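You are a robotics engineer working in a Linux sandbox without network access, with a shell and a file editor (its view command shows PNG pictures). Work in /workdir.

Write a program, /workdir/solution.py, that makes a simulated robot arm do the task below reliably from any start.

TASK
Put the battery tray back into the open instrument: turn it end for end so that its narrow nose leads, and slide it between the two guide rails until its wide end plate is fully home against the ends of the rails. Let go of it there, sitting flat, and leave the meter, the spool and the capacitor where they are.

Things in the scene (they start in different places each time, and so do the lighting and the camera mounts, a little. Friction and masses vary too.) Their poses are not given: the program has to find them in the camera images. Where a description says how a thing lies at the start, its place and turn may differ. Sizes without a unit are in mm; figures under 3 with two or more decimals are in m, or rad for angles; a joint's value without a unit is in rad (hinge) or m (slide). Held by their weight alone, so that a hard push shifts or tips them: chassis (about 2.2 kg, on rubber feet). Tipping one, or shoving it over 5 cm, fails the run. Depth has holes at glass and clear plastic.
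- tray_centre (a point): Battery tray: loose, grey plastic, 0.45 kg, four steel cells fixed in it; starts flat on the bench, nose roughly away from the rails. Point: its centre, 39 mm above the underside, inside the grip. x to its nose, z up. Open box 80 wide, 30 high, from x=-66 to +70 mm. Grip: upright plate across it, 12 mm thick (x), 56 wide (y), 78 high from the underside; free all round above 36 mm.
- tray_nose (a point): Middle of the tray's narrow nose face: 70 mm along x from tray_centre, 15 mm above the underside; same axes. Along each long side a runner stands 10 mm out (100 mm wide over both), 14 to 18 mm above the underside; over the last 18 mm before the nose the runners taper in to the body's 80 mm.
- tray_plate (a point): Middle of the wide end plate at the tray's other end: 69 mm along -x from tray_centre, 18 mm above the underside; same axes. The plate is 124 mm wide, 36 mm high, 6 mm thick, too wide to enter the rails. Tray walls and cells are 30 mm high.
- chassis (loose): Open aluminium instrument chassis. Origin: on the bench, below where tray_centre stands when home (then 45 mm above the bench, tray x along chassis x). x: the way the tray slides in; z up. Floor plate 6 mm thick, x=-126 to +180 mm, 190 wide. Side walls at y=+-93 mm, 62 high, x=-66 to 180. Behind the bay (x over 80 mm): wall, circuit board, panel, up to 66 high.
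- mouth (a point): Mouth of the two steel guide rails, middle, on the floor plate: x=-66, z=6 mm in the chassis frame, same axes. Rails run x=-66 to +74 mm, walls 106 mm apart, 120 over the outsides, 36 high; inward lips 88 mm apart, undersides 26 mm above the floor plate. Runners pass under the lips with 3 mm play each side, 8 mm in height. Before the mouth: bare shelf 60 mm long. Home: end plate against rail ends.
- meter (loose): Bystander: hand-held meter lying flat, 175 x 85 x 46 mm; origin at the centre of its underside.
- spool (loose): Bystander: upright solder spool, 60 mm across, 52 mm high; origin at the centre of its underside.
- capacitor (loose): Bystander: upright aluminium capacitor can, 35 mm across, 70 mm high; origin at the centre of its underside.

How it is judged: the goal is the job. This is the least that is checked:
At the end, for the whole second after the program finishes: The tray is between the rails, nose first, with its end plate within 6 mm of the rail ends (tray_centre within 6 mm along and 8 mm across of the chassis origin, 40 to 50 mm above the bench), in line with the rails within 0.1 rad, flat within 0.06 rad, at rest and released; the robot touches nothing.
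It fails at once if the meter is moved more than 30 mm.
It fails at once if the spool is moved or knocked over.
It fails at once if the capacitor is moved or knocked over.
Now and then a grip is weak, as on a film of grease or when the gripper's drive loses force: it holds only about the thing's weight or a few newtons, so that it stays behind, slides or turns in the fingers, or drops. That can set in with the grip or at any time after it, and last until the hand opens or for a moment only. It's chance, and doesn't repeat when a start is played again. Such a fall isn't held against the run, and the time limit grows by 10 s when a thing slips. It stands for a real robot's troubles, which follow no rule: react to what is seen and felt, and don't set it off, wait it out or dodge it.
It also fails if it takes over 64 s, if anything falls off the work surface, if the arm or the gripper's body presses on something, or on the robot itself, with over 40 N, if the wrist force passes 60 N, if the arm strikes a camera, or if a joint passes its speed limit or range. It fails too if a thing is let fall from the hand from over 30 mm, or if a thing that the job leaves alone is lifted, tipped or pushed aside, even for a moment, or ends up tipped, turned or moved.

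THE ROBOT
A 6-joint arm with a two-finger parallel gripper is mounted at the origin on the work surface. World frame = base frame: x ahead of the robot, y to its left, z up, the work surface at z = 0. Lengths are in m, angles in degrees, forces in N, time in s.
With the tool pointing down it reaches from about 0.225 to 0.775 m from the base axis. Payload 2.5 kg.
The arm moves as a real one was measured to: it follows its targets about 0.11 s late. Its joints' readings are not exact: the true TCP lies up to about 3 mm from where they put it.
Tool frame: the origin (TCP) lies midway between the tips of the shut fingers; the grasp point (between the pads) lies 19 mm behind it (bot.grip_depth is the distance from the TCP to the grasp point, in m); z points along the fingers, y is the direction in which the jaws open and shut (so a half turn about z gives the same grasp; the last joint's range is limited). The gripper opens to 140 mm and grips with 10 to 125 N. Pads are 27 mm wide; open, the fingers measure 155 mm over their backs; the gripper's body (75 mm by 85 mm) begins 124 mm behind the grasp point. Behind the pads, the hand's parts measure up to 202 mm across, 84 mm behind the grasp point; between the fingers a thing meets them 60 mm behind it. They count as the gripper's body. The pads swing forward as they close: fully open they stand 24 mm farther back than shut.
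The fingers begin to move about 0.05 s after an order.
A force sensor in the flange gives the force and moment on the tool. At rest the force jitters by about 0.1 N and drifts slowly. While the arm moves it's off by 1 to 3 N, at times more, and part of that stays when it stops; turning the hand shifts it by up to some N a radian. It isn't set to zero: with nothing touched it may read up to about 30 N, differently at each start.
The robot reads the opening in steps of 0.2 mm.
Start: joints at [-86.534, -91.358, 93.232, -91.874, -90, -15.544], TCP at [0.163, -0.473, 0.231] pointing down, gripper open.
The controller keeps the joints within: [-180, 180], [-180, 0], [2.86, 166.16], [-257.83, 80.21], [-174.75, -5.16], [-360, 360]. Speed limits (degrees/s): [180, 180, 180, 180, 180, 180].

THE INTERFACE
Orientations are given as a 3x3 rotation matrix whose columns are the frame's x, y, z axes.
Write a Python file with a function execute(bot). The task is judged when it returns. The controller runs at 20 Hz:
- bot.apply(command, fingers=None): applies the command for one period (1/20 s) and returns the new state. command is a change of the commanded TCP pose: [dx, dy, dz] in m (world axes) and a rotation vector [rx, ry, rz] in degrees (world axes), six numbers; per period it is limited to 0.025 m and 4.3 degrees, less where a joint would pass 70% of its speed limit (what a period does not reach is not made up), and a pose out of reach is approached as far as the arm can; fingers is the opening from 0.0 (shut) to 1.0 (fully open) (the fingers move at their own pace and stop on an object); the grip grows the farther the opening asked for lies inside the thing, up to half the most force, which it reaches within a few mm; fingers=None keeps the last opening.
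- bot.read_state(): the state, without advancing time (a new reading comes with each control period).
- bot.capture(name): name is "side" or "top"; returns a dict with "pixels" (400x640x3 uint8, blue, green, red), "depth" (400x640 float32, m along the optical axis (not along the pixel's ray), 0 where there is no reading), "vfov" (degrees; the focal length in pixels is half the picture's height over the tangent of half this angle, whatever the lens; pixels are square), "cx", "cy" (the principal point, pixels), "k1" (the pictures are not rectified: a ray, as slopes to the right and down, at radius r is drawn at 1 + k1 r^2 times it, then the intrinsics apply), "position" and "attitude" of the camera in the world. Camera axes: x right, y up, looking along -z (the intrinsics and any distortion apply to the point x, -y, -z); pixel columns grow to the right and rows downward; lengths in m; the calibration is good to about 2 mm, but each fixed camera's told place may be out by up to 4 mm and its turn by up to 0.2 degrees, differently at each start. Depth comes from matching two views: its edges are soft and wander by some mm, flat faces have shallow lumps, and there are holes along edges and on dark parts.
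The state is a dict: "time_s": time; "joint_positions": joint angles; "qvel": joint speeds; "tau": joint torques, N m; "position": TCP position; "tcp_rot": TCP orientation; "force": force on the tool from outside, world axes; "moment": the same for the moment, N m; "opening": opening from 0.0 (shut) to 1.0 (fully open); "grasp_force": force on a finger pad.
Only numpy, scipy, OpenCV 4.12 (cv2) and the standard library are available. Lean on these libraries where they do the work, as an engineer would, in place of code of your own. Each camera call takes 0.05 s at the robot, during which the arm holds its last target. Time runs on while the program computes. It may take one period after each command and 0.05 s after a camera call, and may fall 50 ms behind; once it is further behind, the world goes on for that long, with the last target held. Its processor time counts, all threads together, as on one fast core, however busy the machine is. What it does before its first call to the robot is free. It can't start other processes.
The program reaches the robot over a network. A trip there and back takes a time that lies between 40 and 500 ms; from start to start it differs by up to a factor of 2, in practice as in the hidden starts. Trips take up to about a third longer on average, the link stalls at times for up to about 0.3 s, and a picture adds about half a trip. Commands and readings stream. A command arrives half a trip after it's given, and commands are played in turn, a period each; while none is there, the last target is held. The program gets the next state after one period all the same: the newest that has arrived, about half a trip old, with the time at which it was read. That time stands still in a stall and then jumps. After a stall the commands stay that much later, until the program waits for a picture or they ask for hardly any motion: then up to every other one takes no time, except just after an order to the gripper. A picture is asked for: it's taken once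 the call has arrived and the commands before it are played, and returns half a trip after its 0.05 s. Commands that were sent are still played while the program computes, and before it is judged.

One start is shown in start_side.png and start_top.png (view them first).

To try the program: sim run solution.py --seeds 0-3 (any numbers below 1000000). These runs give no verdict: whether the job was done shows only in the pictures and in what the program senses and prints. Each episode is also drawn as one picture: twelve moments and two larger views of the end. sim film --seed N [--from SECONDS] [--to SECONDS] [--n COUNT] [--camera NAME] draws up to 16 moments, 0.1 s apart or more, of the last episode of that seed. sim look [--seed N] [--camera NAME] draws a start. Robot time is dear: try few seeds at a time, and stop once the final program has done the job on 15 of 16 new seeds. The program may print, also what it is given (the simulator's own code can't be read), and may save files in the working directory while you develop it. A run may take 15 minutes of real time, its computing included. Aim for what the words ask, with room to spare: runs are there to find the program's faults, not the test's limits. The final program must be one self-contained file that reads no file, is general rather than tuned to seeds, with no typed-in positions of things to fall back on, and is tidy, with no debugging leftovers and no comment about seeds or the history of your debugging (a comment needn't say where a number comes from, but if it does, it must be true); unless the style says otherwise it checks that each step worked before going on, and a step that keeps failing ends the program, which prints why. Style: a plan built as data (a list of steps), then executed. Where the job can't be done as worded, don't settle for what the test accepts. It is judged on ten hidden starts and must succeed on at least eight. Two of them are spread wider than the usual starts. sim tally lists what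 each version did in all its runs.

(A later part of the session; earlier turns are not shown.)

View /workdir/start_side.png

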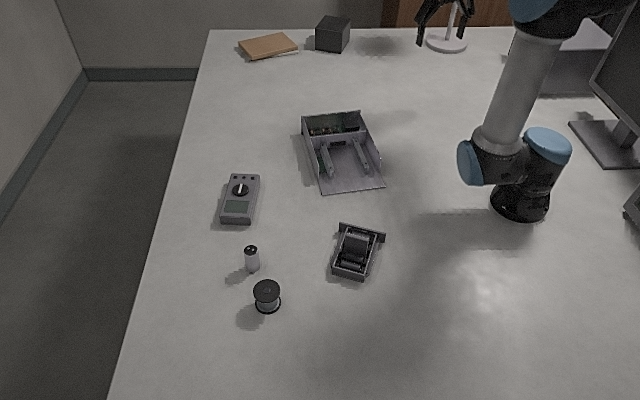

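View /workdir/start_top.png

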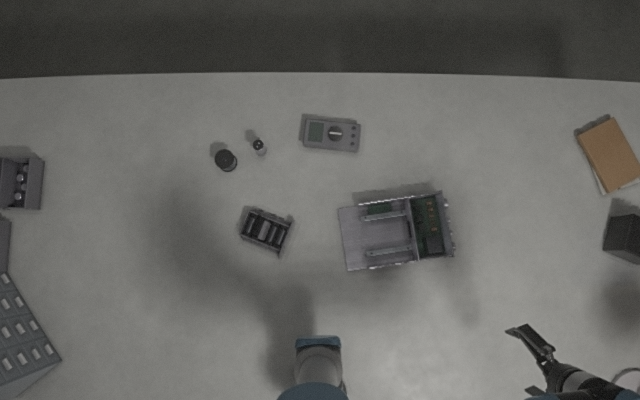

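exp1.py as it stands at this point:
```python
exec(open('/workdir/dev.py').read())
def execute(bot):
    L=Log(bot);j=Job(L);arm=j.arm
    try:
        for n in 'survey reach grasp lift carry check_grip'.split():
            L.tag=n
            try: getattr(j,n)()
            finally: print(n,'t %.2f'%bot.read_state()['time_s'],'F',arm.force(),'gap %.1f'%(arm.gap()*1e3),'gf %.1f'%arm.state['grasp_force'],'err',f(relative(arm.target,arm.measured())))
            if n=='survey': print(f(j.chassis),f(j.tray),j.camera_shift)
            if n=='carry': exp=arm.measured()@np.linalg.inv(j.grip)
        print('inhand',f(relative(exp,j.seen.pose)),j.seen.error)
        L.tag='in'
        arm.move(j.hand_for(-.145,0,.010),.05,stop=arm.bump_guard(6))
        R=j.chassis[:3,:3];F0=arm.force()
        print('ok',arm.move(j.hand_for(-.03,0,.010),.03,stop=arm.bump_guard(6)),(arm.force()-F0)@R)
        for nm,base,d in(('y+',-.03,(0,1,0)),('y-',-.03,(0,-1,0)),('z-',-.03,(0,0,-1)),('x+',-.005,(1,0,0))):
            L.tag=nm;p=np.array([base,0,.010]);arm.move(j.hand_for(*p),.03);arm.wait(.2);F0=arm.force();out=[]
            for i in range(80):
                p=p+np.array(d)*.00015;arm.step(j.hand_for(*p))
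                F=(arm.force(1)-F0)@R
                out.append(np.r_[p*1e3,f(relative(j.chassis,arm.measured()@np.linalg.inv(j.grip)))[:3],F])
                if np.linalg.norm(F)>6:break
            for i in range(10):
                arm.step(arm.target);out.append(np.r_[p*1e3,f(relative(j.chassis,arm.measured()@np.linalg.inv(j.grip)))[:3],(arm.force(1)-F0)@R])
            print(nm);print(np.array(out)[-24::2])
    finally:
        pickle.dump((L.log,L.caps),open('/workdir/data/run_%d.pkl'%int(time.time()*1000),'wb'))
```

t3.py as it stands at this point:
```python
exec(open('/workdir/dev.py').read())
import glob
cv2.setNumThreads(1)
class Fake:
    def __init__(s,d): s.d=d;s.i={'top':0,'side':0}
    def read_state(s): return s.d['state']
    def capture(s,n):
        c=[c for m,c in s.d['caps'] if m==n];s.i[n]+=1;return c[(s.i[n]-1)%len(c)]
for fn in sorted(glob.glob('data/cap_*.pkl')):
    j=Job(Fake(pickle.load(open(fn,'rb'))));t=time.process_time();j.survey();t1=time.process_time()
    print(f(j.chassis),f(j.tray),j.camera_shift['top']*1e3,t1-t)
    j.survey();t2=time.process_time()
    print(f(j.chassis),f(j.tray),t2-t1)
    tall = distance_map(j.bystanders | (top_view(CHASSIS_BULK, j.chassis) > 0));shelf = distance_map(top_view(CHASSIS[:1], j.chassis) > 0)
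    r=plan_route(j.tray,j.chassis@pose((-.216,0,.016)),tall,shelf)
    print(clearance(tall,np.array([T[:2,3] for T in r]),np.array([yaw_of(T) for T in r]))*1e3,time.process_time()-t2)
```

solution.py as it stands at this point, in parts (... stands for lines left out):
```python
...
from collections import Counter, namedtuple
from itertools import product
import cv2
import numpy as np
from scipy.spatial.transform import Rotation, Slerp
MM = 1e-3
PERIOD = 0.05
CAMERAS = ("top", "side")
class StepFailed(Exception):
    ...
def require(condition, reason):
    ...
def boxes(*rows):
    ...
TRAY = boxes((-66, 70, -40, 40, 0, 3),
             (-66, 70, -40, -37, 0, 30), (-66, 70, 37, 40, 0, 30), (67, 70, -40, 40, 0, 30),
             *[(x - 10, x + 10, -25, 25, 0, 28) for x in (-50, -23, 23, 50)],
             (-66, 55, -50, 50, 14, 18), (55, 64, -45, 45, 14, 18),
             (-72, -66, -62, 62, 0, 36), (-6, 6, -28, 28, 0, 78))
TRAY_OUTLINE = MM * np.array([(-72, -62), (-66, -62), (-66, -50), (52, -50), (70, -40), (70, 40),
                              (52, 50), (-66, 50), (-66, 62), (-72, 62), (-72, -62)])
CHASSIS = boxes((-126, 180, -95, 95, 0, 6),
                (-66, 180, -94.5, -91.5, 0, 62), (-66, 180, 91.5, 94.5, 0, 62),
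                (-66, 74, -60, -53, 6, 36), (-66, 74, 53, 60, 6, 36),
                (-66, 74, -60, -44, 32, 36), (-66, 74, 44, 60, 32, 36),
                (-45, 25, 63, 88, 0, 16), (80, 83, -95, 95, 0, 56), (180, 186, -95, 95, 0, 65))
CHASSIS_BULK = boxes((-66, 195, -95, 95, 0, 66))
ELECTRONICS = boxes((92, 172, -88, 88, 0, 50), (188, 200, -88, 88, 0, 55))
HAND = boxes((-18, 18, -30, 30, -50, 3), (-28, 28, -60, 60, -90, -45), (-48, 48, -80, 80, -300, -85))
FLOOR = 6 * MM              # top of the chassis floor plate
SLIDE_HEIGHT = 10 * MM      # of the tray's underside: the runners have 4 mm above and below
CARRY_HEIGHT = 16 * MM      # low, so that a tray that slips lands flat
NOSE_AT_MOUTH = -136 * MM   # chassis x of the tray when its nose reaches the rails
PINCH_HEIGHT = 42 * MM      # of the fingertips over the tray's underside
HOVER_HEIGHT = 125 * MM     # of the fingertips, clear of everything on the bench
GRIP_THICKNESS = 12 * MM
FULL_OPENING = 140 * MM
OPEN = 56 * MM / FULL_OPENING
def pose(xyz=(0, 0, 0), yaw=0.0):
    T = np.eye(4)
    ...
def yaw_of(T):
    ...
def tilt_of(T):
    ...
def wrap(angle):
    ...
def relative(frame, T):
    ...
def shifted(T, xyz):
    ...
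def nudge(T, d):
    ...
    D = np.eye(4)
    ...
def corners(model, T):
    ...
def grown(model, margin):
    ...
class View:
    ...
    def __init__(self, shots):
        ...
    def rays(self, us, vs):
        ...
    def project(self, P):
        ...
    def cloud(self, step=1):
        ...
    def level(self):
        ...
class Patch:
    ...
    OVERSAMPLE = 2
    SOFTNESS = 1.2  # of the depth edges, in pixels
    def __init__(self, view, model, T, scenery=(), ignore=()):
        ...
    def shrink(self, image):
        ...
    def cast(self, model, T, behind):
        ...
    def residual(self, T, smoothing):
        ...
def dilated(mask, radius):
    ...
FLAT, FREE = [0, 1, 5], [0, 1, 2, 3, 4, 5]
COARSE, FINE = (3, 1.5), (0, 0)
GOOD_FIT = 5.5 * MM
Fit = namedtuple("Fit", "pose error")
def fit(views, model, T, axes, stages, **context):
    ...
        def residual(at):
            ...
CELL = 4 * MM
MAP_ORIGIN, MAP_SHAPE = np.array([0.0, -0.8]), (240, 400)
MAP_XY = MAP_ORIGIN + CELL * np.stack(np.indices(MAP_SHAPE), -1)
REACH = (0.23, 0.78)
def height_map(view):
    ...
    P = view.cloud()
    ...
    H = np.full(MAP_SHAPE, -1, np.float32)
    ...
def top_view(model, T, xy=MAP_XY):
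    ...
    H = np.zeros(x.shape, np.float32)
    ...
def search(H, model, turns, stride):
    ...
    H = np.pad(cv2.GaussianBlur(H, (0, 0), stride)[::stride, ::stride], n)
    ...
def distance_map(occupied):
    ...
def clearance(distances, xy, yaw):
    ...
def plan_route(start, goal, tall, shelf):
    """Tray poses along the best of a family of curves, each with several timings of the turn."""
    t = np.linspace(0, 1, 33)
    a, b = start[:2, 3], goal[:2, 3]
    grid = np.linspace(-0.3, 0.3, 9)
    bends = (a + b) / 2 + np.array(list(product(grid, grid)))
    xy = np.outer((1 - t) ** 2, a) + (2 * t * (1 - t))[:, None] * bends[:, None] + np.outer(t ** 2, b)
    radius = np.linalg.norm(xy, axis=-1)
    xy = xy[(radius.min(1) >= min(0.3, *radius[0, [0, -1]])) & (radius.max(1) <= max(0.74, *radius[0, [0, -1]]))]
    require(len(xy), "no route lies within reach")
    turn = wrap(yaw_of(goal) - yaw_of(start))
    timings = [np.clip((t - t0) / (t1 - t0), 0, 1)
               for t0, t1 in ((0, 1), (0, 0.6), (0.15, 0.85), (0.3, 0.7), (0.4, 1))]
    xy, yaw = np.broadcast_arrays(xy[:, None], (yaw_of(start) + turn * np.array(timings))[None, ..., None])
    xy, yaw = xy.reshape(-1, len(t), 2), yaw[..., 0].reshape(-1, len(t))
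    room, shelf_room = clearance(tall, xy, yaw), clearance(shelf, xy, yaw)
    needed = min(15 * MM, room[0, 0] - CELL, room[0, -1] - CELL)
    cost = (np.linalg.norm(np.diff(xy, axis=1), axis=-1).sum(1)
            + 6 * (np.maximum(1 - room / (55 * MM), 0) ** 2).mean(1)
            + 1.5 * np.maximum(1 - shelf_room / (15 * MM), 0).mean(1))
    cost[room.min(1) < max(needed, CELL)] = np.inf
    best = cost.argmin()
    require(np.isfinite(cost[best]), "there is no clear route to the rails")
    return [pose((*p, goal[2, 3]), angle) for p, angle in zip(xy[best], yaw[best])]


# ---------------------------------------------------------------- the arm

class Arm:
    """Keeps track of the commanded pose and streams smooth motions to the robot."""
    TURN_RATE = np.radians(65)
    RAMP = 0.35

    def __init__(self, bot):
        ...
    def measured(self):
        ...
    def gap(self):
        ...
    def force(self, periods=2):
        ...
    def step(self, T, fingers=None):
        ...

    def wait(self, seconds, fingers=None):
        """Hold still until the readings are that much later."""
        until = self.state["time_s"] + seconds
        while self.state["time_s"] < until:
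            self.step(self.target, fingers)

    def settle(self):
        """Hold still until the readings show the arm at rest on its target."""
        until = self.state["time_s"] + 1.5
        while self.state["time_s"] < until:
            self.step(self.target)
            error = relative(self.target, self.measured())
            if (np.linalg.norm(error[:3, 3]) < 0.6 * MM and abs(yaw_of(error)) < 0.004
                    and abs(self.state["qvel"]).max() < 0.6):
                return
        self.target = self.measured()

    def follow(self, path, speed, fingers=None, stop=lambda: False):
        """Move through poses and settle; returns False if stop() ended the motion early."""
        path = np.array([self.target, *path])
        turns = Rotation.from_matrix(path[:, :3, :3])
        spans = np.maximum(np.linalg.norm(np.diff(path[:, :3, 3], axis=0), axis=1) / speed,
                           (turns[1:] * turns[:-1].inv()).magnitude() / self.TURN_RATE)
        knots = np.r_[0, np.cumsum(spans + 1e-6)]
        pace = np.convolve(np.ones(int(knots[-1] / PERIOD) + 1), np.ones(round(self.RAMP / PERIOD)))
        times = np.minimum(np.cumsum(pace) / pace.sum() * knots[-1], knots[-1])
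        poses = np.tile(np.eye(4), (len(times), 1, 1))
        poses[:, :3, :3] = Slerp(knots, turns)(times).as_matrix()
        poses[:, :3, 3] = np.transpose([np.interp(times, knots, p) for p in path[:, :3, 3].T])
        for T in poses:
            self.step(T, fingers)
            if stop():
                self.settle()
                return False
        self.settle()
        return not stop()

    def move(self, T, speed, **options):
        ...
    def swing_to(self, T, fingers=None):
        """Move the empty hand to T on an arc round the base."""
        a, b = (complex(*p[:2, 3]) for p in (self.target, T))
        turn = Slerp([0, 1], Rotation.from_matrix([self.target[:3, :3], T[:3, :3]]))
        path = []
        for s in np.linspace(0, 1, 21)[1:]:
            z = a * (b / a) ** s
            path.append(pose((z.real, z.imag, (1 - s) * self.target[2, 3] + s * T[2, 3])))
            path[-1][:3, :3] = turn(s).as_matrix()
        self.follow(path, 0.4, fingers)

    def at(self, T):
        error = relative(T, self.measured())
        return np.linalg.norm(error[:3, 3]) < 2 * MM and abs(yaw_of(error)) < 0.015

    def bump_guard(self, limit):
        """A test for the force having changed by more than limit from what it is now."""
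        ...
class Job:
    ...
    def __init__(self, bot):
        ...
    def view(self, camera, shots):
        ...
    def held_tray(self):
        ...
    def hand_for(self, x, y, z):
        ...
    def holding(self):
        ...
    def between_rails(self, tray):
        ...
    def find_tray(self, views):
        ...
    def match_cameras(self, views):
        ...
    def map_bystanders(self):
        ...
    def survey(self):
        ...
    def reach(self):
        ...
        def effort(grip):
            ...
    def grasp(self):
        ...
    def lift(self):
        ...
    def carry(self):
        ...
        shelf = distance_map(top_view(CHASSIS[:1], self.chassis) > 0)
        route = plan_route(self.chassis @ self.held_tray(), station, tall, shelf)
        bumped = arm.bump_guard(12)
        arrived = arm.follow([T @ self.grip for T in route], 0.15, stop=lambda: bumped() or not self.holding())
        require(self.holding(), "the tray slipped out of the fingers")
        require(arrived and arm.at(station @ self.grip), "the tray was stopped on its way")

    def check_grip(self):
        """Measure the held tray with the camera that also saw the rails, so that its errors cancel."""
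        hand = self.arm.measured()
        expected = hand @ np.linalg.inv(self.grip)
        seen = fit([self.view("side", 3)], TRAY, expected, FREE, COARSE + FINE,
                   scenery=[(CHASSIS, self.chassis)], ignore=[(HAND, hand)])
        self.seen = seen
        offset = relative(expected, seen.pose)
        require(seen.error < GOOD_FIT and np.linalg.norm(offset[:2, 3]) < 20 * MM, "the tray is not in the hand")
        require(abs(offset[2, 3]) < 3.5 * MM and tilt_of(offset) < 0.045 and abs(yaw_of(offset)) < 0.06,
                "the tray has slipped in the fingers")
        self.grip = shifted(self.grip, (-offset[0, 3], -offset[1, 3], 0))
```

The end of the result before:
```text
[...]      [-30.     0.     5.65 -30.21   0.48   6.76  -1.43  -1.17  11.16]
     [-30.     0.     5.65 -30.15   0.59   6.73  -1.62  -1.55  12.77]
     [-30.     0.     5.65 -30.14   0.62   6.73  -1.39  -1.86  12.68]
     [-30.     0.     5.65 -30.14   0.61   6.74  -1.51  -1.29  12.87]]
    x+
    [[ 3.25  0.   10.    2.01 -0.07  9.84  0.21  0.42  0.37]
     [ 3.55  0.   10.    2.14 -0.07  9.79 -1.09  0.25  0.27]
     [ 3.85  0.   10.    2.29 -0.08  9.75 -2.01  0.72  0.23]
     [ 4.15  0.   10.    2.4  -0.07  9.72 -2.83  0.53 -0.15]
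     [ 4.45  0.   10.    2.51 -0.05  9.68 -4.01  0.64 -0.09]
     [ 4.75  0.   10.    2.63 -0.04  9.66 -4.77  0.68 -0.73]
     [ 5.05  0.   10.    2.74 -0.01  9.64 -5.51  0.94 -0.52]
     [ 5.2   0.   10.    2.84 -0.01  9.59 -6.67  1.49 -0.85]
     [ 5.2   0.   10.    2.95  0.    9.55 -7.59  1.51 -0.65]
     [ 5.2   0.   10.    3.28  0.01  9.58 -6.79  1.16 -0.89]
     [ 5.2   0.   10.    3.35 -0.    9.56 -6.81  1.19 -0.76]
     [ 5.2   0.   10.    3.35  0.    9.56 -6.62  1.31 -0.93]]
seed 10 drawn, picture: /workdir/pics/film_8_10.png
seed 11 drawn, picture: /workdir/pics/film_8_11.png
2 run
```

```bash
cd /workdir; python3 - <<'E'
s=open('solution.py').read()
a=s.index('    def settle(self):');b=s.index('    def follow(')
s=s[:a]+'''    def settle(self):
        """Hold still until the readings show the arm at rest, on its target unless it is held off."""
        start = self.state["time_s"]
        while self.state["time_s"] < start + 1.5:
            self.step(self.target)
            resting = abs(self.state["qvel"]).max() < 0.5
            waited = self.state["time_s"] - start
            if resting and (waited > 0.8 or waited > 0.25 and self.at(self.target, 1.2 * MM)):
                break
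        if not self.at(self.target, 8 * MM):
            self.target = self.measured()  # the controller cut the motion short

'''+s[b:]
a=s.index('    def at(self, T)')
s=s[:a]+'''    def creep(self, direction, distance, force):
        """Feel forward; returns the resisting force once it passes force, or None after distance.

        The command never leads the readings by much, which bounds the push when the link stalls.
        """
        self.wait(0.1)
        start, seen_start, rest = self.target, self.state["position"], self.force(3)
        travel, until = 0.0, self.state["time_s"] + 2 + distance / (2 * MM)
        while travel < distance and self.state["time_s"] < until and (rest - self.force()) @ direction < force:
            lead = travel - (self.state["position"] - seen_start) @ direction
            travel += self.CREEP_SPEED * PERIOD * (lead < 2 * MM)
            self.step(shifted(start, travel * direction))
        self.wait(0.4)
        resistance = (rest - self.force()) @ direction
        return resistance if resistance > 0.8 * force else None

    def at(self, T, tolerance=3 * MM):
        """Whether the hand is at T, counting its turn by how far that moves a point 100 mm out."""
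        error = relative(T, self.measured())
        return max(np.linalg.norm(error[:3, 3]), 0.1 * abs(yaw_of(error))) < tolerance

    def push_guard(self, limit):
        """A test for the force differing by more than limit from what it is now."""
        rest = self.force()
        return lambda: np.linalg.norm(self.force() - rest) > limit

    def jolted(self, limit):
        """Whether the force has just changed by more than limit; ignores the sensor's slow drift."""
        return np.linalg.norm(self.force() - self.forces[-10:][0]) > limit


# ---------------------------------------------------------------- the job

class Job:
    """What is known of the scene, and the steps of the plan."""
    STIFFNESS = 4.5 / MM  # of the arm and the grip, sideways
    SEAT_FORCE = 3.5      # the chassis may slide at about twice this

    def __init__(self, bot):
        self.bot, self.arm = bot, Arm(bot)
        self.lookout = self.arm.target[:3, 3].copy()
        self.camera_shift = dict.fromkeys(CAMERAS, np.zeros(3))
        self.chassis = self.tray = self.heights = self.bystanders = None
        self.pinch = None       # the hand's pose in the tray's frame, as planned
        self.grip = None        # the same as last measured; None while the fingers are open
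        self.checked_at = None  # the hand's pose at that measurement
        self.done = False

    def view(self, camera, shots):
        view = View([self.bot.capture(camera) for _ in range(shots)])
        view.origin += self.camera_shift[camera]
        return view

    def held_tray(self):
        """The commanded pose of the held tray in the chassis frame."""
        return relative(self.chassis, self.arm.target @ np.linalg.inv(self.grip))

    def hand_for(self, x, y, z):
        """The hand's pose that holds the tray in line with the rails at a place in the chassis frame."""
        return self.chassis @ pose((x, y, z)) @ self.grip

    def holding(self):
        return abs(self.arm.gap() - GRIP_THICKNESS) < 5 * MM and self.arm.state["grasp_force"] > 20

    def on_approach(self):
        """Whether the held tray already lies nose first on the shelf or between the rails."""
        tray = self.held_tray()
        return tray[0, 3] > -190 * MM and abs(tray[1, 3]) < 20 * MM and abs(yaw_of(tray)) < 0.25

    def is_home(self):
        tray = relative(self.chassis, self.tray)
        error = abs(tray[:3, 3] - (0, 0, FLOOR))
        return (error < np.array([4, 6, 4]) * MM).all() and abs(yaw_of(tray)) < 0.07 and tilt_of(tray) < 0.055

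    def move_tray(self, path, speed, blocked):
        """Move the hand with the tray, stopping if the grip fails; returns False if it was blocked."""
        arrived = self.arm.follow(path, speed, stop=lambda: blocked() or not self.holding())
        require(self.holding(), "the grip on the tray was lost")
        return arrived

    def find_tray(self, views):
        """Search the bench and the bay for the tray, and tell its ends apart."""
        fixed = top_view(np.r_[grown(CHASSIS[1:], 4 * MM), grown(ELECTRONICS, 10 * MM)], self.chassis)
        loose = np.maximum(self.heights - top_view(CHASSIS[:1], self.chassis), 0) * (fixed == 0)
        guess = search(loose, TRAY, 36, 1)
        guess[2, 3] = top_view(CHASSIS[:1], self.chassis, guess[None, :2, 3])[0]
        ends = [fit(views, TRAY, guess @ pose(yaw=yaw), FLAT, (1.5, 0), scenery=[(CHASSIS, self.chassis)])
                for yaw in (0, np.pi)]
        return min(ends, key=lambda end: end.error).pose

    def match_cameras(self, views):
        """Shift both cameras halfway to each other, judging by where they see the two things."""
        places = [[fit([view], CHASSIS, self.chassis, FLAT, FINE, ignore=[(ELECTRONICS, self.chassis)]).pose[:3, 3],
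                   fit([view], TRAY, self.tray, FLAT, FINE).pose[:3, 3]] for view in views]
        places = np.mean(places, axis=1)
        for camera, view, place in zip(CAMERAS, views, places):
            shift = places.mean(0) - place
            view.origin += shift
            self.camera_shift[camera] = self.camera_shift[camera] + shift

    def map_bystanders(self):
        """Mark whatever stands on the bench and is more than a blurred edge of the tray or the chassis."""
        apart = distance_map(top_view(TRAY, self.tray) + top_view(CHASSIS, self.chassis) > 0)
        raised = (cv2.medianBlur(self.heights, 3) > 14 * MM) & (apart > 10 * MM)
        _, blobs = cv2.connectedComponents(np.uint8(raised))
        self.bystanders = np.isin(blobs, blobs[raised & (apart > 24 * MM)])

    def measure(self, views, hand=()):
        """Refine the poses of the chassis and the loose tray."""
        chassis = fit(views, CHASSIS, self.chassis, FLAT, (2, 0),
                      scenery=[(TRAY, self.tray)], ignore=[(ELECTRONICS, self.chassis), *hand])
        require(chassis.error < GOOD_FIT, "the chassis was not found")
        self.chassis = chassis.pose
        # The tray lies flat unless it straddles the edge of the shelf.
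        on_shelf = top_view(grown(CHASSIS[:1], -12 * MM), self.chassis, self.tray[None, :2, 3])[0] > 0
        flat = on_shelf or not (top_view(TRAY, self.tray) * top_view(CHASSIS, self.chassis)).any()
        guess = pose((*self.tray[:2, 3], FLOOR * on_shelf), yaw_of(self.tray))
        tray = fit(views, TRAY, guess, FLAT if flat and not hand else FREE, (1.5, 0),
                   scenery=[(CHASSIS, self.chassis)], ignore=hand)
        require(tray.error < GOOD_FIT and tilt_of(tray.pose) < 0.2, "the tray was not found lying upright")
        self.tray = tray.pose

    def survey(self):
        """Find the chassis, the tray and the bystanders, with the arm out of the way."""
        first = self.bystanders is None
        views = [self.view(camera, 3 if first else 2) for camera in CAMERAS]
        self.heights = height_map(views[0])
        if first:
            guess = search(self.heights, np.r_[CHASSIS, ELECTRONICS[:1] * [[1], [1], [0.6]]], 48, 2)
            self.chassis = fit(views[:1], CHASSIS, guess, FLAT, COARSE, ignore=[(ELECTRONICS, guess)]).pose
        self.tray = self.find_tray(views)
        if first:
            self.match_cameras(views)
        self.measure(views)
        if first:
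            self.map_bystanders()
        self.done = self.is_home()

    def reach(self):
        """Bring the open fingers down on both faces of the grip."""
        arm = self.arm
        turn = wrap(yaw_of(self.chassis) - yaw_of(self.tray))
        joints = np.radians(arm.state["joint_positions"])

        def effort(pinch):
            swing = wrap(yaw_of(self.tray @ pinch) - yaw_of(arm.target))
            last_joint = joints[5] - joints[0] - swing - np.array([0, turn])  # with the base at zero
            return abs(swing) + 10 * (abs(last_joint).max() > np.radians(280))

        down = np.diag([1.0, -1, -1, 1])
        self.pinch = min((pose((0, 0, PINCH_HEIGHT), yaw) @ down for yaw in (np.pi / 2, -np.pi / 2)), key=effort)
        hand = self.tray @ self.pinch
        above = shifted(hand, (0, 0, HOVER_HEIGHT - hand[2, 3]))
        arm.swing_to(above, OPEN)
        if not arm.at(above):
            arm.move(above, 0.1)
        require(arm.at(above), "the hand did not get above the tray")
        require(arm.move(hand, 0.07, stop=arm.push_guard(8)), "the fingers met something on the way down")

    def grasp(self):
        arm = self.arm
        self.grip, self.checked_at = self.pinch, None
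        until = arm.state["time_s"] + 2
        while arm.state["time_s"] < until and not self.holding():
            arm.step(arm.target, 0.0)
        arm.wait(0.25)
        require(self.holding(), "the fingers have no firm hold of the grip")

    def lift(self):
        height = SLIDE_HEIGHT if self.on_approach() else CARRY_HEIGHT
        level = pose((*self.tray[:2, 3], height), yaw_of(self.tray))
        require(self.move_tray([level @ self.grip], 0.04, self.arm.push_guard(20)), "the tray is caught")

    def check_grip(self):
        """Measure the held tray with a camera that also saw the rails, so that its errors cancel."""
        if self.checked_at is self.arm.target:
            return
        hand = self.arm.measured()
        expected = hand @ np.linalg.inv(self.pinch)
        seen = fit([self.view("side", 2)], TRAY, hand @ np.linalg.inv(self.grip), FREE, COARSE + FINE[:1],
                   scenery=[(CHASSIS, self.chassis)], ignore=[(HAND, hand)])
        offset = relative(expected, seen.pose)
        require(seen.error < GOOD_FIT and np.linalg.norm(offset[:2, 3]) < 20 * MM, "the tray is not in the hand")
        require(abs(offset[2, 3]) < 5 * MM and tilt_of(offset) < 0.06 and abs(yaw_of(offset)) < 0.06,
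                "the tray has slipped in the fingers")
        self.grip, self.checked_at = shifted(self.pinch, -offset[:3, 3]), self.arm.target

    def carry(self):
        """Take the tray round the bystanders to a place before the rails, turning it nose first."""
        if self.on_approach():
            return
        # Stop short of the shelf if the bystanders leave room for that.
        stations = [self.chassis @ pose((x, 0, CARRY_HEIGHT)) for x in np.linspace(-216, -156, 7) * MM]
        room = clearance(distance_map(self.bystanders), np.array([T[:2, 3] for T in stations]),
                         np.array(yaw_of(self.chassis)))
        station = stations[np.minimum(room, 25 * MM).argmax()]
        tall = distance_map(self.bystanders | (top_view(CHASSIS_BULK, self.chassis) > 0))
        shelf = distance_map(top_view(CHASSIS[:1], self.chassis) > 0)
        route = [T @ self.grip for T in plan_route(self.chassis @ self.held_tray(), station, tall, shelf)]
        arrived = self.move_tray(route, 0.15, lambda: self.arm.jolted(9))
        require(arrived and self.arm.at(route[-1]), "the tray was stopped on its way")

    def line_up(self):
        """Bring the nose over the shelf to just before the mouth, at sliding height."""
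        x, _, z = self.held_tray()[:3, 3]
        mouth = max(x, NOSE_AT_MOUTH - 10 * MM)
        path = [self.hand_for(max(x, mouth - 25 * MM), 0, z), self.hand_for(mouth, 0, SLIDE_HEIGHT)]
        require(self.move_tray(path, 0.05, self.arm.push_guard(6)), "the tray met something before the rails")

    def slide(self):
        """Slide the tray in to just short of home, stepping aside if a rail pushes on it."""
        arm, y = self.arm, 0.0
        goal = max(-7 * MM, self.held_tray()[0, 3] - 3 * MM)
        arm.move(self.hand_for(min(goal, self.held_tray()[0, 3]), y, SLIDE_HEIGHT), 0.03)
        rest = arm.force()

        def push():
            return (arm.force() - rest) @ self.chassis[:3, :3]

        for _ in range(5):
            if self.move_tray([self.hand_for(goal, y, SLIDE_HEIGHT)], 0.03, lambda: abs(push()).max() > 5):
                return
            along, across, up = push()
            require(abs(up) < 5, "the tray rubs on the floor plate or the lips")
            if abs(across) > 2:
                y += across / self.STIFFNESS + np.sign(across) * 1.5 * MM
            x = self.held_tray()[0, 3] + min(along, 0) / self.STIFFNESS - 3 * MM
            arm.move(self.hand_for(x, y, SLIDE_HEIGHT), 0.03)
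            require(abs(across) > 2 or along > -4, "the tray is blocked")
        raise StepFailed("the tray keeps catching on the rails")

    def seat(self):
        """Press the end plate against the rail ends, then ease off."""
        arm, ahead = self.arm, self.chassis[:3, 0]
        force = arm.creep(ahead, 10 * MM - self.held_tray()[0, 3], self.SEAT_FORCE)
        require(force, "the end plate was not felt against the rails")
        arm.move(shifted(arm.target, -ahead * (force - 2) / self.STIFFNESS), 0.02)

    def set_down(self):
        """Lower a held tray until what is under it takes its weight."""
        if self.grip is None or self.arm.gap() < GRIP_THICKNESS / 2:
            return
        tray = self.chassis @ self.held_tray()
        support = top_view(grown(CHASSIS[:1], 50 * MM), self.chassis, tray[None, :2, 3])[0]
        self.arm.creep(np.array([0, 0, -1.0]), tray[2, 3] - support + 3 * MM, 3)

    def release(self):
        arm = self.arm
        if self.grip is not None:
            self.tray, self.grip = self.chassis @ self.held_tray(), None
        until = arm.state["time_s"] + 2
        while arm.state["time_s"] < until and arm.gap() < OPEN * FULL_OPENING - 5 * MM:
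            arm.step(arm.target, OPEN)
        require(arm.gap() > 3 * GRIP_THICKNESS, "the fingers did not open")

    def withdraw(self):
        arm = self.arm
        above = shifted(arm.target, (0, 0, max(HOVER_HEIGHT + 15 * MM - arm.target[2, 3], 0)))
        require(arm.move(above, 0.15, stop=arm.push_guard(20)), "the hand is caught")

    def stand_aside(self):
        self.arm.swing_to(pose(self.lookout, yaw_of(self.arm.target)) @ np.diag([1.0, -1, -1, 1]))

    def confirm(self):
        self.measure([self.view("side", 2)], hand=[(HAND, self.arm.measured())])
        self.done = self.is_home()
        require(self.done, "the tray is not seen at home")


# ---------------------------------------------------------------- the plan

Step = namedtuple("Step", "name action")
PLAN = [
    Step("survey the bench", Job.survey),
    Step("reach for the grip", Job.reach),
    Step("grasp", Job.grasp),
    Step("lift", Job.lift),
    Step("check the lifted tray", Job.check_grip),
    Step("turn and carry", Job.carry),
    Step("check the carried tray", Job.check_grip),
    Step("line up with the rails", Job.line_up),
    Step("check the tray at the mouth", Job.check_grip),
    Step("slide in", Job.slide),
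    Step("seat", Job.seat),
    Step("set down", Job.set_down),
    Step("release", Job.release),
    Step("withdraw", Job.withdraw),
    Step("confirm", Job.confirm),
]
RECOVERY = [
    Step("put the tray down", Job.set_down),
    Step("let go", Job.release),
    Step("back away", Job.withdraw),
    Step("stand aside", Job.stand_aside),
]
TRIES = 3


def execute(bot):
    """Run PLAN; after a failed step, run RECOVERY and start again from wherever the tray then is."""
    job, queue, failures = Job(bot), list(PLAN), Counter()
    while queue and not job.done:
        step = queue.pop(0)
        try:
            step.action(job)
        except StepFailed as why:
            failures[step.name] += 1
            print(f"{job.arm.state['time_s']:.1f} s: '{step.name}' failed: {why}")
            if failures[step.name] < TRIES:
                queue = RECOVERY + PLAN
            else:
                print(f"Giving up: '{step.name}' failed {TRIES} times.")
                queue = [] if step in RECOVERY else list(RECOVERY)
    if job.done:
        x, y = relative(job.chassis, job.tray)[:2, 3] / MM
        print(f"The tray is home: seen {x:+.1f} mm along and {y:+.1f} mm across the rails.")
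'''
s=s.replace('''    RAMP = 0.35
''','''    RAMP = 0.35
    CREEP_SPEED = 4 * MM
''')
s=s.replace('self.follow(path, 0.4, fingers)','self.follow(path, 0.45, fingers)')
open('solution.py','w').write(s)
E
cat >> dev.py <<'E'
def run(bot,hook=None,save=False):
    L=Log(bot); L.hook=hook
    fit0=S['fit']; last={}
    def fit1(*a,**k):
        r=fit0(*a,**k); last['r']=r; last.setdefault('e',[]).append(round(float(r.error)*1e3,1)); return r
    S['fit']=fit1
    def wrapstep(st):
        def act(j):
            L.tag=st.name;L.job=j;n0=len(L.log);last.clear();F0=j.arm.force()
            if hook: hook(st.name,j,L)
            try: st.action(j)
            finally:
                m='%5.1f %-10s'%(bot.read_state()['time_s'],st.action.__name__)
                if len(L.log)>n0:
                    F=np.array([l[3]['force'] for l in L.log[n0:]]);R=j.chassis[:3,:3] if j.chassis is not None else np.eye(3)
                    d=(F-F0)@R
                    m+=' dFmax %s end %s gap %.1f gfmin %.0f'%(d[abs(d).argmax(0),range(3)].round(1),d[-1].round(1),j.arm.gap()*1e3,min(l[3]['grasp_force'] for l in L.log[n0:]))
                    if st.action.__name__=='carry' and len(F)>10: m+=' jolt %.1f'%np.linalg.norm(F[9:]-F[:-9],axis=1).max()
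                    if st.action.__name__ in('seat','set_down','slide') and j.grip is not None: m+=' at %s'%f(j.held_tray())[:3].round(1)
                if 'r' in last:
                    m+=' e %s'%last['e'][-2:]
                    if st.action.__name__=='check_grip': m+=' off %s'%f(relative(j.arm.measured()@np.linalg.inv(j.pinch),last['r'].pose)).round(1)
                    elif j.tray is not None: m+=' C %s rel %s'%(f(j.chassis)[[0,1,5]].round(1),f(relative(j.chassis,j.tray)).round(1))
                print(m)
        return S['Step'](st.name,act)
    S['PLAN'][:]=[wrapstep(s) for s in S['PLAN']];S['RECOVERY'][:]=[wrapstep(s) for s in S['RECOVERY']]
    try: S['execute'](L)
    finally:
        pickle.dump((L.log,[(t,n,{k:v for k,v in c.items() if save or k!='pixels'}) for t,n,c in L.caps]),open('/workdir/data/run_%d.pkl'%int(time.time()*1000),'wb'))
E
cat > trace.py <<'E'
exec(open('/workdir/dev.py').read())
def execute(bot): run(bot)
E
OMP_NUM_THREADS=1 python3 t3.py | sed -n 1,2p;  sim run trace.py --seeds 12-15
```

```text
[ 536.74 -287.28    0.      0.      0.    -86.92] [428.56 271.71   0.     0.     0.   -91.22] [-0.69  0.59  0.  ] 1.6323614489999998
[ 536.66 -287.01    0.      0.      0.    -87.01] [428.53 271.86   0.     0.     0.   -91.2 ] 0.9847028790000003
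seed 12: ran (30.32 s, 0.48 s of it while the program computed)
  peaks (forces smoothed over 0.04 s; joint_speed as a share of its limit): {'wrist_N': 13.16, 'joint_speed': 0.28}
  printed:
      2.3 survey     e [2.8, 2.7] C [ 481.  -259.  -101.2] rel [-493.8   -6.5    0.     0.     0.   -57.7]
      6.9 reach      dFmax [-2.7 -3.1  1.2] end [-0.6 -0.4  0.6] gap 55.9 gfmin 0
      7.7 grasp      dFmax [-1.8  2.9  2.7] end [-0.2  0.4  2.7] gap 10.1 gfmin 0
      8.7 lift       dFmax [ 0.8 -1.3 -8.6] end [ 0.  -0.8 -8.1] gap 10.1 gfmin 62
      9.3 check_grip e [2.1] off [ 3.2  0.3  0.2  0.1 -0.2 -0.5]
     11.9 carry      dFmax [ 2.2  2.1 -1. ] end [1.1 1.6 0. ] gap 10.1 gfmin 61 jolt 2.2
     12.6 check_grip e [3.0] off [-0.9  0.5  0.5 -0.6 -1.8 -0.3]
     14.7 line_up    dFmax [ 1.1 -0.9 -1.2] end [-0.1  0.  -0.4] gap 10.1 gfmin 62
     15.3 check_grip e [2.6] off [-3.7 -0.  -0.3 -0.4 -1.1  0. ]
     21.3 slide      dFmax [ 1.  -1.2  1. ] end [ 0.4 -0.4  0.4] gap 10.1 gfmin 62 at [-7.  0. 10.]
     24.9 seat       dFmax [-9.5  3.  -2.6] end [-4.   0.8 -0.2] gap 10.1 gfmin 61 at [ 0.9  0.  10. ]
     26.4 set_down   dFmax [-5.  -4.1 14.8] end [-4.9 -4.1 14.8] gap 10.1 gfmin 62 at [0.9 0.  6. ]
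     26.9 release    dFmax [ 8.9  3.7 -9.7] end [ 8.9  2.8 -9.5] gap 55.8 gfmin 0
     28.2 withdraw   dFmax [ 1.3  1.  -1.2] end [ 0.4 -0.   0.1] gap 55.9 gfmin 0
     28.9 confirm    e [3.4, 2.7] C [ 482.  -258.6 -100.5] rel [ 0.9  1.6  5.7  0.6 -0.5  1. ]
    The tray is home: seen +0.9 mm along and +1.6 mm across the rails.
seed 13: ran (33.86 s, 0.41 s of it while the program computed)
  peaks (forces smoothed over 0.04 s; joint_speed as a share of its limit): {'wrist_N': 18.71, 'joint_speed': 0.28}
  printed:
      2.9 survey     e [2.6, 2.3] C [581.5 -89.2 -98.2] rel [-458.  -159.5    0.     0.     0.    -3.4]
      8.0 reach      dFmax [ 4.   3.7 -1.8] end [3.  2.3 0.5] gap 55.9 gfmin 0
      8.8 grasp      dFmax [-0.8  0.5  2.2] end [-0.7  0.5  2.2] gap 10.1 gfmin 0
     10.0 lift       dFmax [ 1.3  0.7 -7. ] end [ 0.4  0.5 -6.1] gap 10.1 gfmin 62
     10.9 check_grip e [2.2] off [ 1.7 -0.   1.1 -0.3 -1.1 -0.3]
     13.7 carry      dFmax [-1.3 -1.3 -1.6] end [ 0.6 -0.3 -0. ] gap 10.1 gfmin 62 jolt 1.9
     14.6 check_grip e [2.5] off [-0.8 -0.8 -0.7  0.8  0.9 -0.8]
     16.8 line_up    dFmax [-1.3  0.9 -0.9] end [-0.6  0.6  0.1] gap 10.1 gfmin 62
     17.6 check_grip e [2.4] off [-0.4 -0.8 -0.4  0.1 -1.3 -0.7]
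     23.9 slide      dFmax [ 1.3 -1.3 -1.1] end [ 0.3 -1.2 -0.5] gap 10.1 gfmin 62 at [-7.  0. 10.]
     27.7 seat       dFmax [-9.2  2.2 -1. ] end [-4.6  0.3  1. ] gap 10.1 gfmin 62 at [ 1.9  0.  10. ]
     29.5 set_down   dFmax [ 2.9 -5.9 19.2] end [-0.7 -5.9 19.2] gap 10.1 gfmin 62 at [1.9 0.  5. ]
     30.1 release    dFmax [  6.2   6.  -15.6] end [  5.9   5.7 -15.1] gap 55.1 gfmin 0
     31.5 withdraw   dFmax [ 0.6  1.  -1.3] end [-0.2  0.1  0.1] gap 55.9 gfmin 0
     32.4 confirm    e [3.2, 3.0] C [581.  -88.5 -98.2] rel [-1.1  0.3  5.3 -1.2  1.8  0.5]
    The tray is home: seen -1.1 mm along and +0.3 mm across the rails.
seed 14: ran (28.52 s, 0.41 s of it while the program computed)
  peaks (forces smoothed over 0.04 s; joint_speed as a share of its limit): {'wrist_N': 10.17, 'joint_speed': 0.29}
  printed:
      2.1 survey     e [2.8, 2.8] C [ 615.8 -128.3  -77.1] rel [-269.7 -104.     0.     0.     0.   -35.6]
      6.3 reach      dFmax [-1.9  2.9  1.8] end [-0.8  0.7 -0.1] gap 55.9 gfmin 0
      6.9 grasp      dFmax [-14.5   5.   21.6] end [0.1 0.2 4. ] gap 10.1 gfmin 0
      8.0 lift       dFmax [ 0.7  1.2 -9.5] end [ 0.4 -0.1 -8.8] gap 10.1 gfmin 62
      8.6 check_grip e [2.4] off [-1.5  0.6 -1.4  0.5  0.4  0.2]
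     10.1 carry      dFmax [-1.2  1.5 -0.9] end [-0.9  0.3 -0. ] gap 10.1 gfmin 62 jolt 1.9
     10.7 check_grip e [2.2] off [-2.3  1.3 -0.9 -0.4 -0.6 -0.4]
     12.7 line_up    dFmax [1.1 0.8 0.7] end [0.5 0.3 0.2] gap 10.1 gfmin 62
     13.3 check_grip e [2.6] off [-3.5  2.2 -1.   1.1 -0.1 -0.4]
     19.2 slide      dFmax [-1.3 -1.1 -1. ] end [-0.2 -0.2 -0.3] gap 10.1 gfmin 62 at [-7.  0. 10.]
     23.2 seat       dFmax [-8.4  1.1  1. ] end [-3.5  0.6  0.1] gap 10.1 gfmin 62 at [ 2.5  0.  10. ]
     24.8 set_down   dFmax [-4.3 -3.3 10.7] end [-4.3 -3.3 10.7] gap 10.1 gfmin 62 at [2.5 0.  5.8]
     25.2 release    dFmax [ 7.7  3.  -5.9] end [ 7.6  2.3 -5.9] gap 54.4 gfmin 0
     26.6 withdraw   dFmax [ 1.  -0.8 -1.5] end [ 0.6 -0.3 -0.2] gap 55.9 gfmin 0
     27.1 confirm    e [3.3, 2.8] C [ 616.  -127.8  -77.6] rel [ 0.1 -0.7  6.  -0.8 -1.6  1.3]
    The tray is home: seen +0.1 mm along and -0.7 mm across the rails.
seed 15: ran (29.22 s, 0.38 s of it while the program computed)
  peaks (forces smoothed over 0.04 s; joint_speed as a share of its limit): {'wrist_N': 11.33, 'joint_speed': 0.33}
  printed:
      2.0 survey     e [3.0, 2.5] C [ 563.1 -265.7 -105.7] rel [-491.4 -123.1    0.     0.     0.   140.3]
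      6.7 reach      dFmax [ 1.8 -3.   1.6] end [-0.  -1.3  1. ] gap 55.9 gfmin 0
      7.3 grasp      dFmax [10.  -8.9 13.6] end [-0.   0.2  2.5] gap 10.1 gfmin 0
      8.3 lift       dFmax [ 0.7 -1.1 -7.6] end [-0.3 -0.6 -6.4] gap 10.1 gfmin 63
      8.9 check_grip e [2.2] off [-1.7 -0.2 -0.4  0.3 -0.7 -0.8]
     12.3 carry      dFmax [ 6.6  4.4 -1.6] end [ 5.4  2.8 -0. ] gap 10.1 gfmin 63 jolt 2.9
     12.9 check_grip e [2.8] off [-1.7 -2.2 -0.7 -0.8 -0.7  0.3]
     14.3 line_up    dFmax [ 1.  -0.8 -1.4] end [-0.  -0.4 -0.6] gap 10.1 gfmin 63
     14.9 check_grip e [2.9] off [-2.1 -2.1 -0.1  0.6  0.1  0.2]
     20.8 slide      dFmax [-1.4  1.5  1.3] end [0.3 0.6 0.5] gap 10.1 gfmin 63 at [-7. -0. 10.]
     24.0 seat       dFmax [-7.3  1.3 -1.1] end [-3.5  0.1 -0. ] gap 10.1 gfmin 62 at [-0.3  0.  10. ]
     25.5 set_down   dFmax [-3.1 -4.9 12.4] end [-2.8 -4.7 12.4] gap 10.1 gfmin 63 at [-0.3  0.   6. ]
     25.9 release    dFmax [ 6.   4.9 -8.9] end [ 5.9  4.7 -8.3] gap 54.4 gfmin 0
     27.3 withdraw   dFmax [-0.7 -1.1  0.9] end [ 0.4 -0.4  0.2] gap 55.9 gfmin 0
     27.8 confirm    e [3.5, 3.1] C [ 562.4 -266.8 -106.8] rel [-0.7  0.4  5.6 -0.1  0.2  1.2]
    The tray is home: seen -0.7 mm along and +0.4 mm across the rails.
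seed 12 drawn, picture: /workdir/pics/film_12_12.png
seed 13 drawn, picture: /workdir/pics/film_12_13.png
seed 14 drawn, picture: /workdir/pics/film_12_14.png
seed 15 drawn, picture: /workdir/pics/film_12_15.png
4 run
```

View /workdir/pics/film_12_15.png

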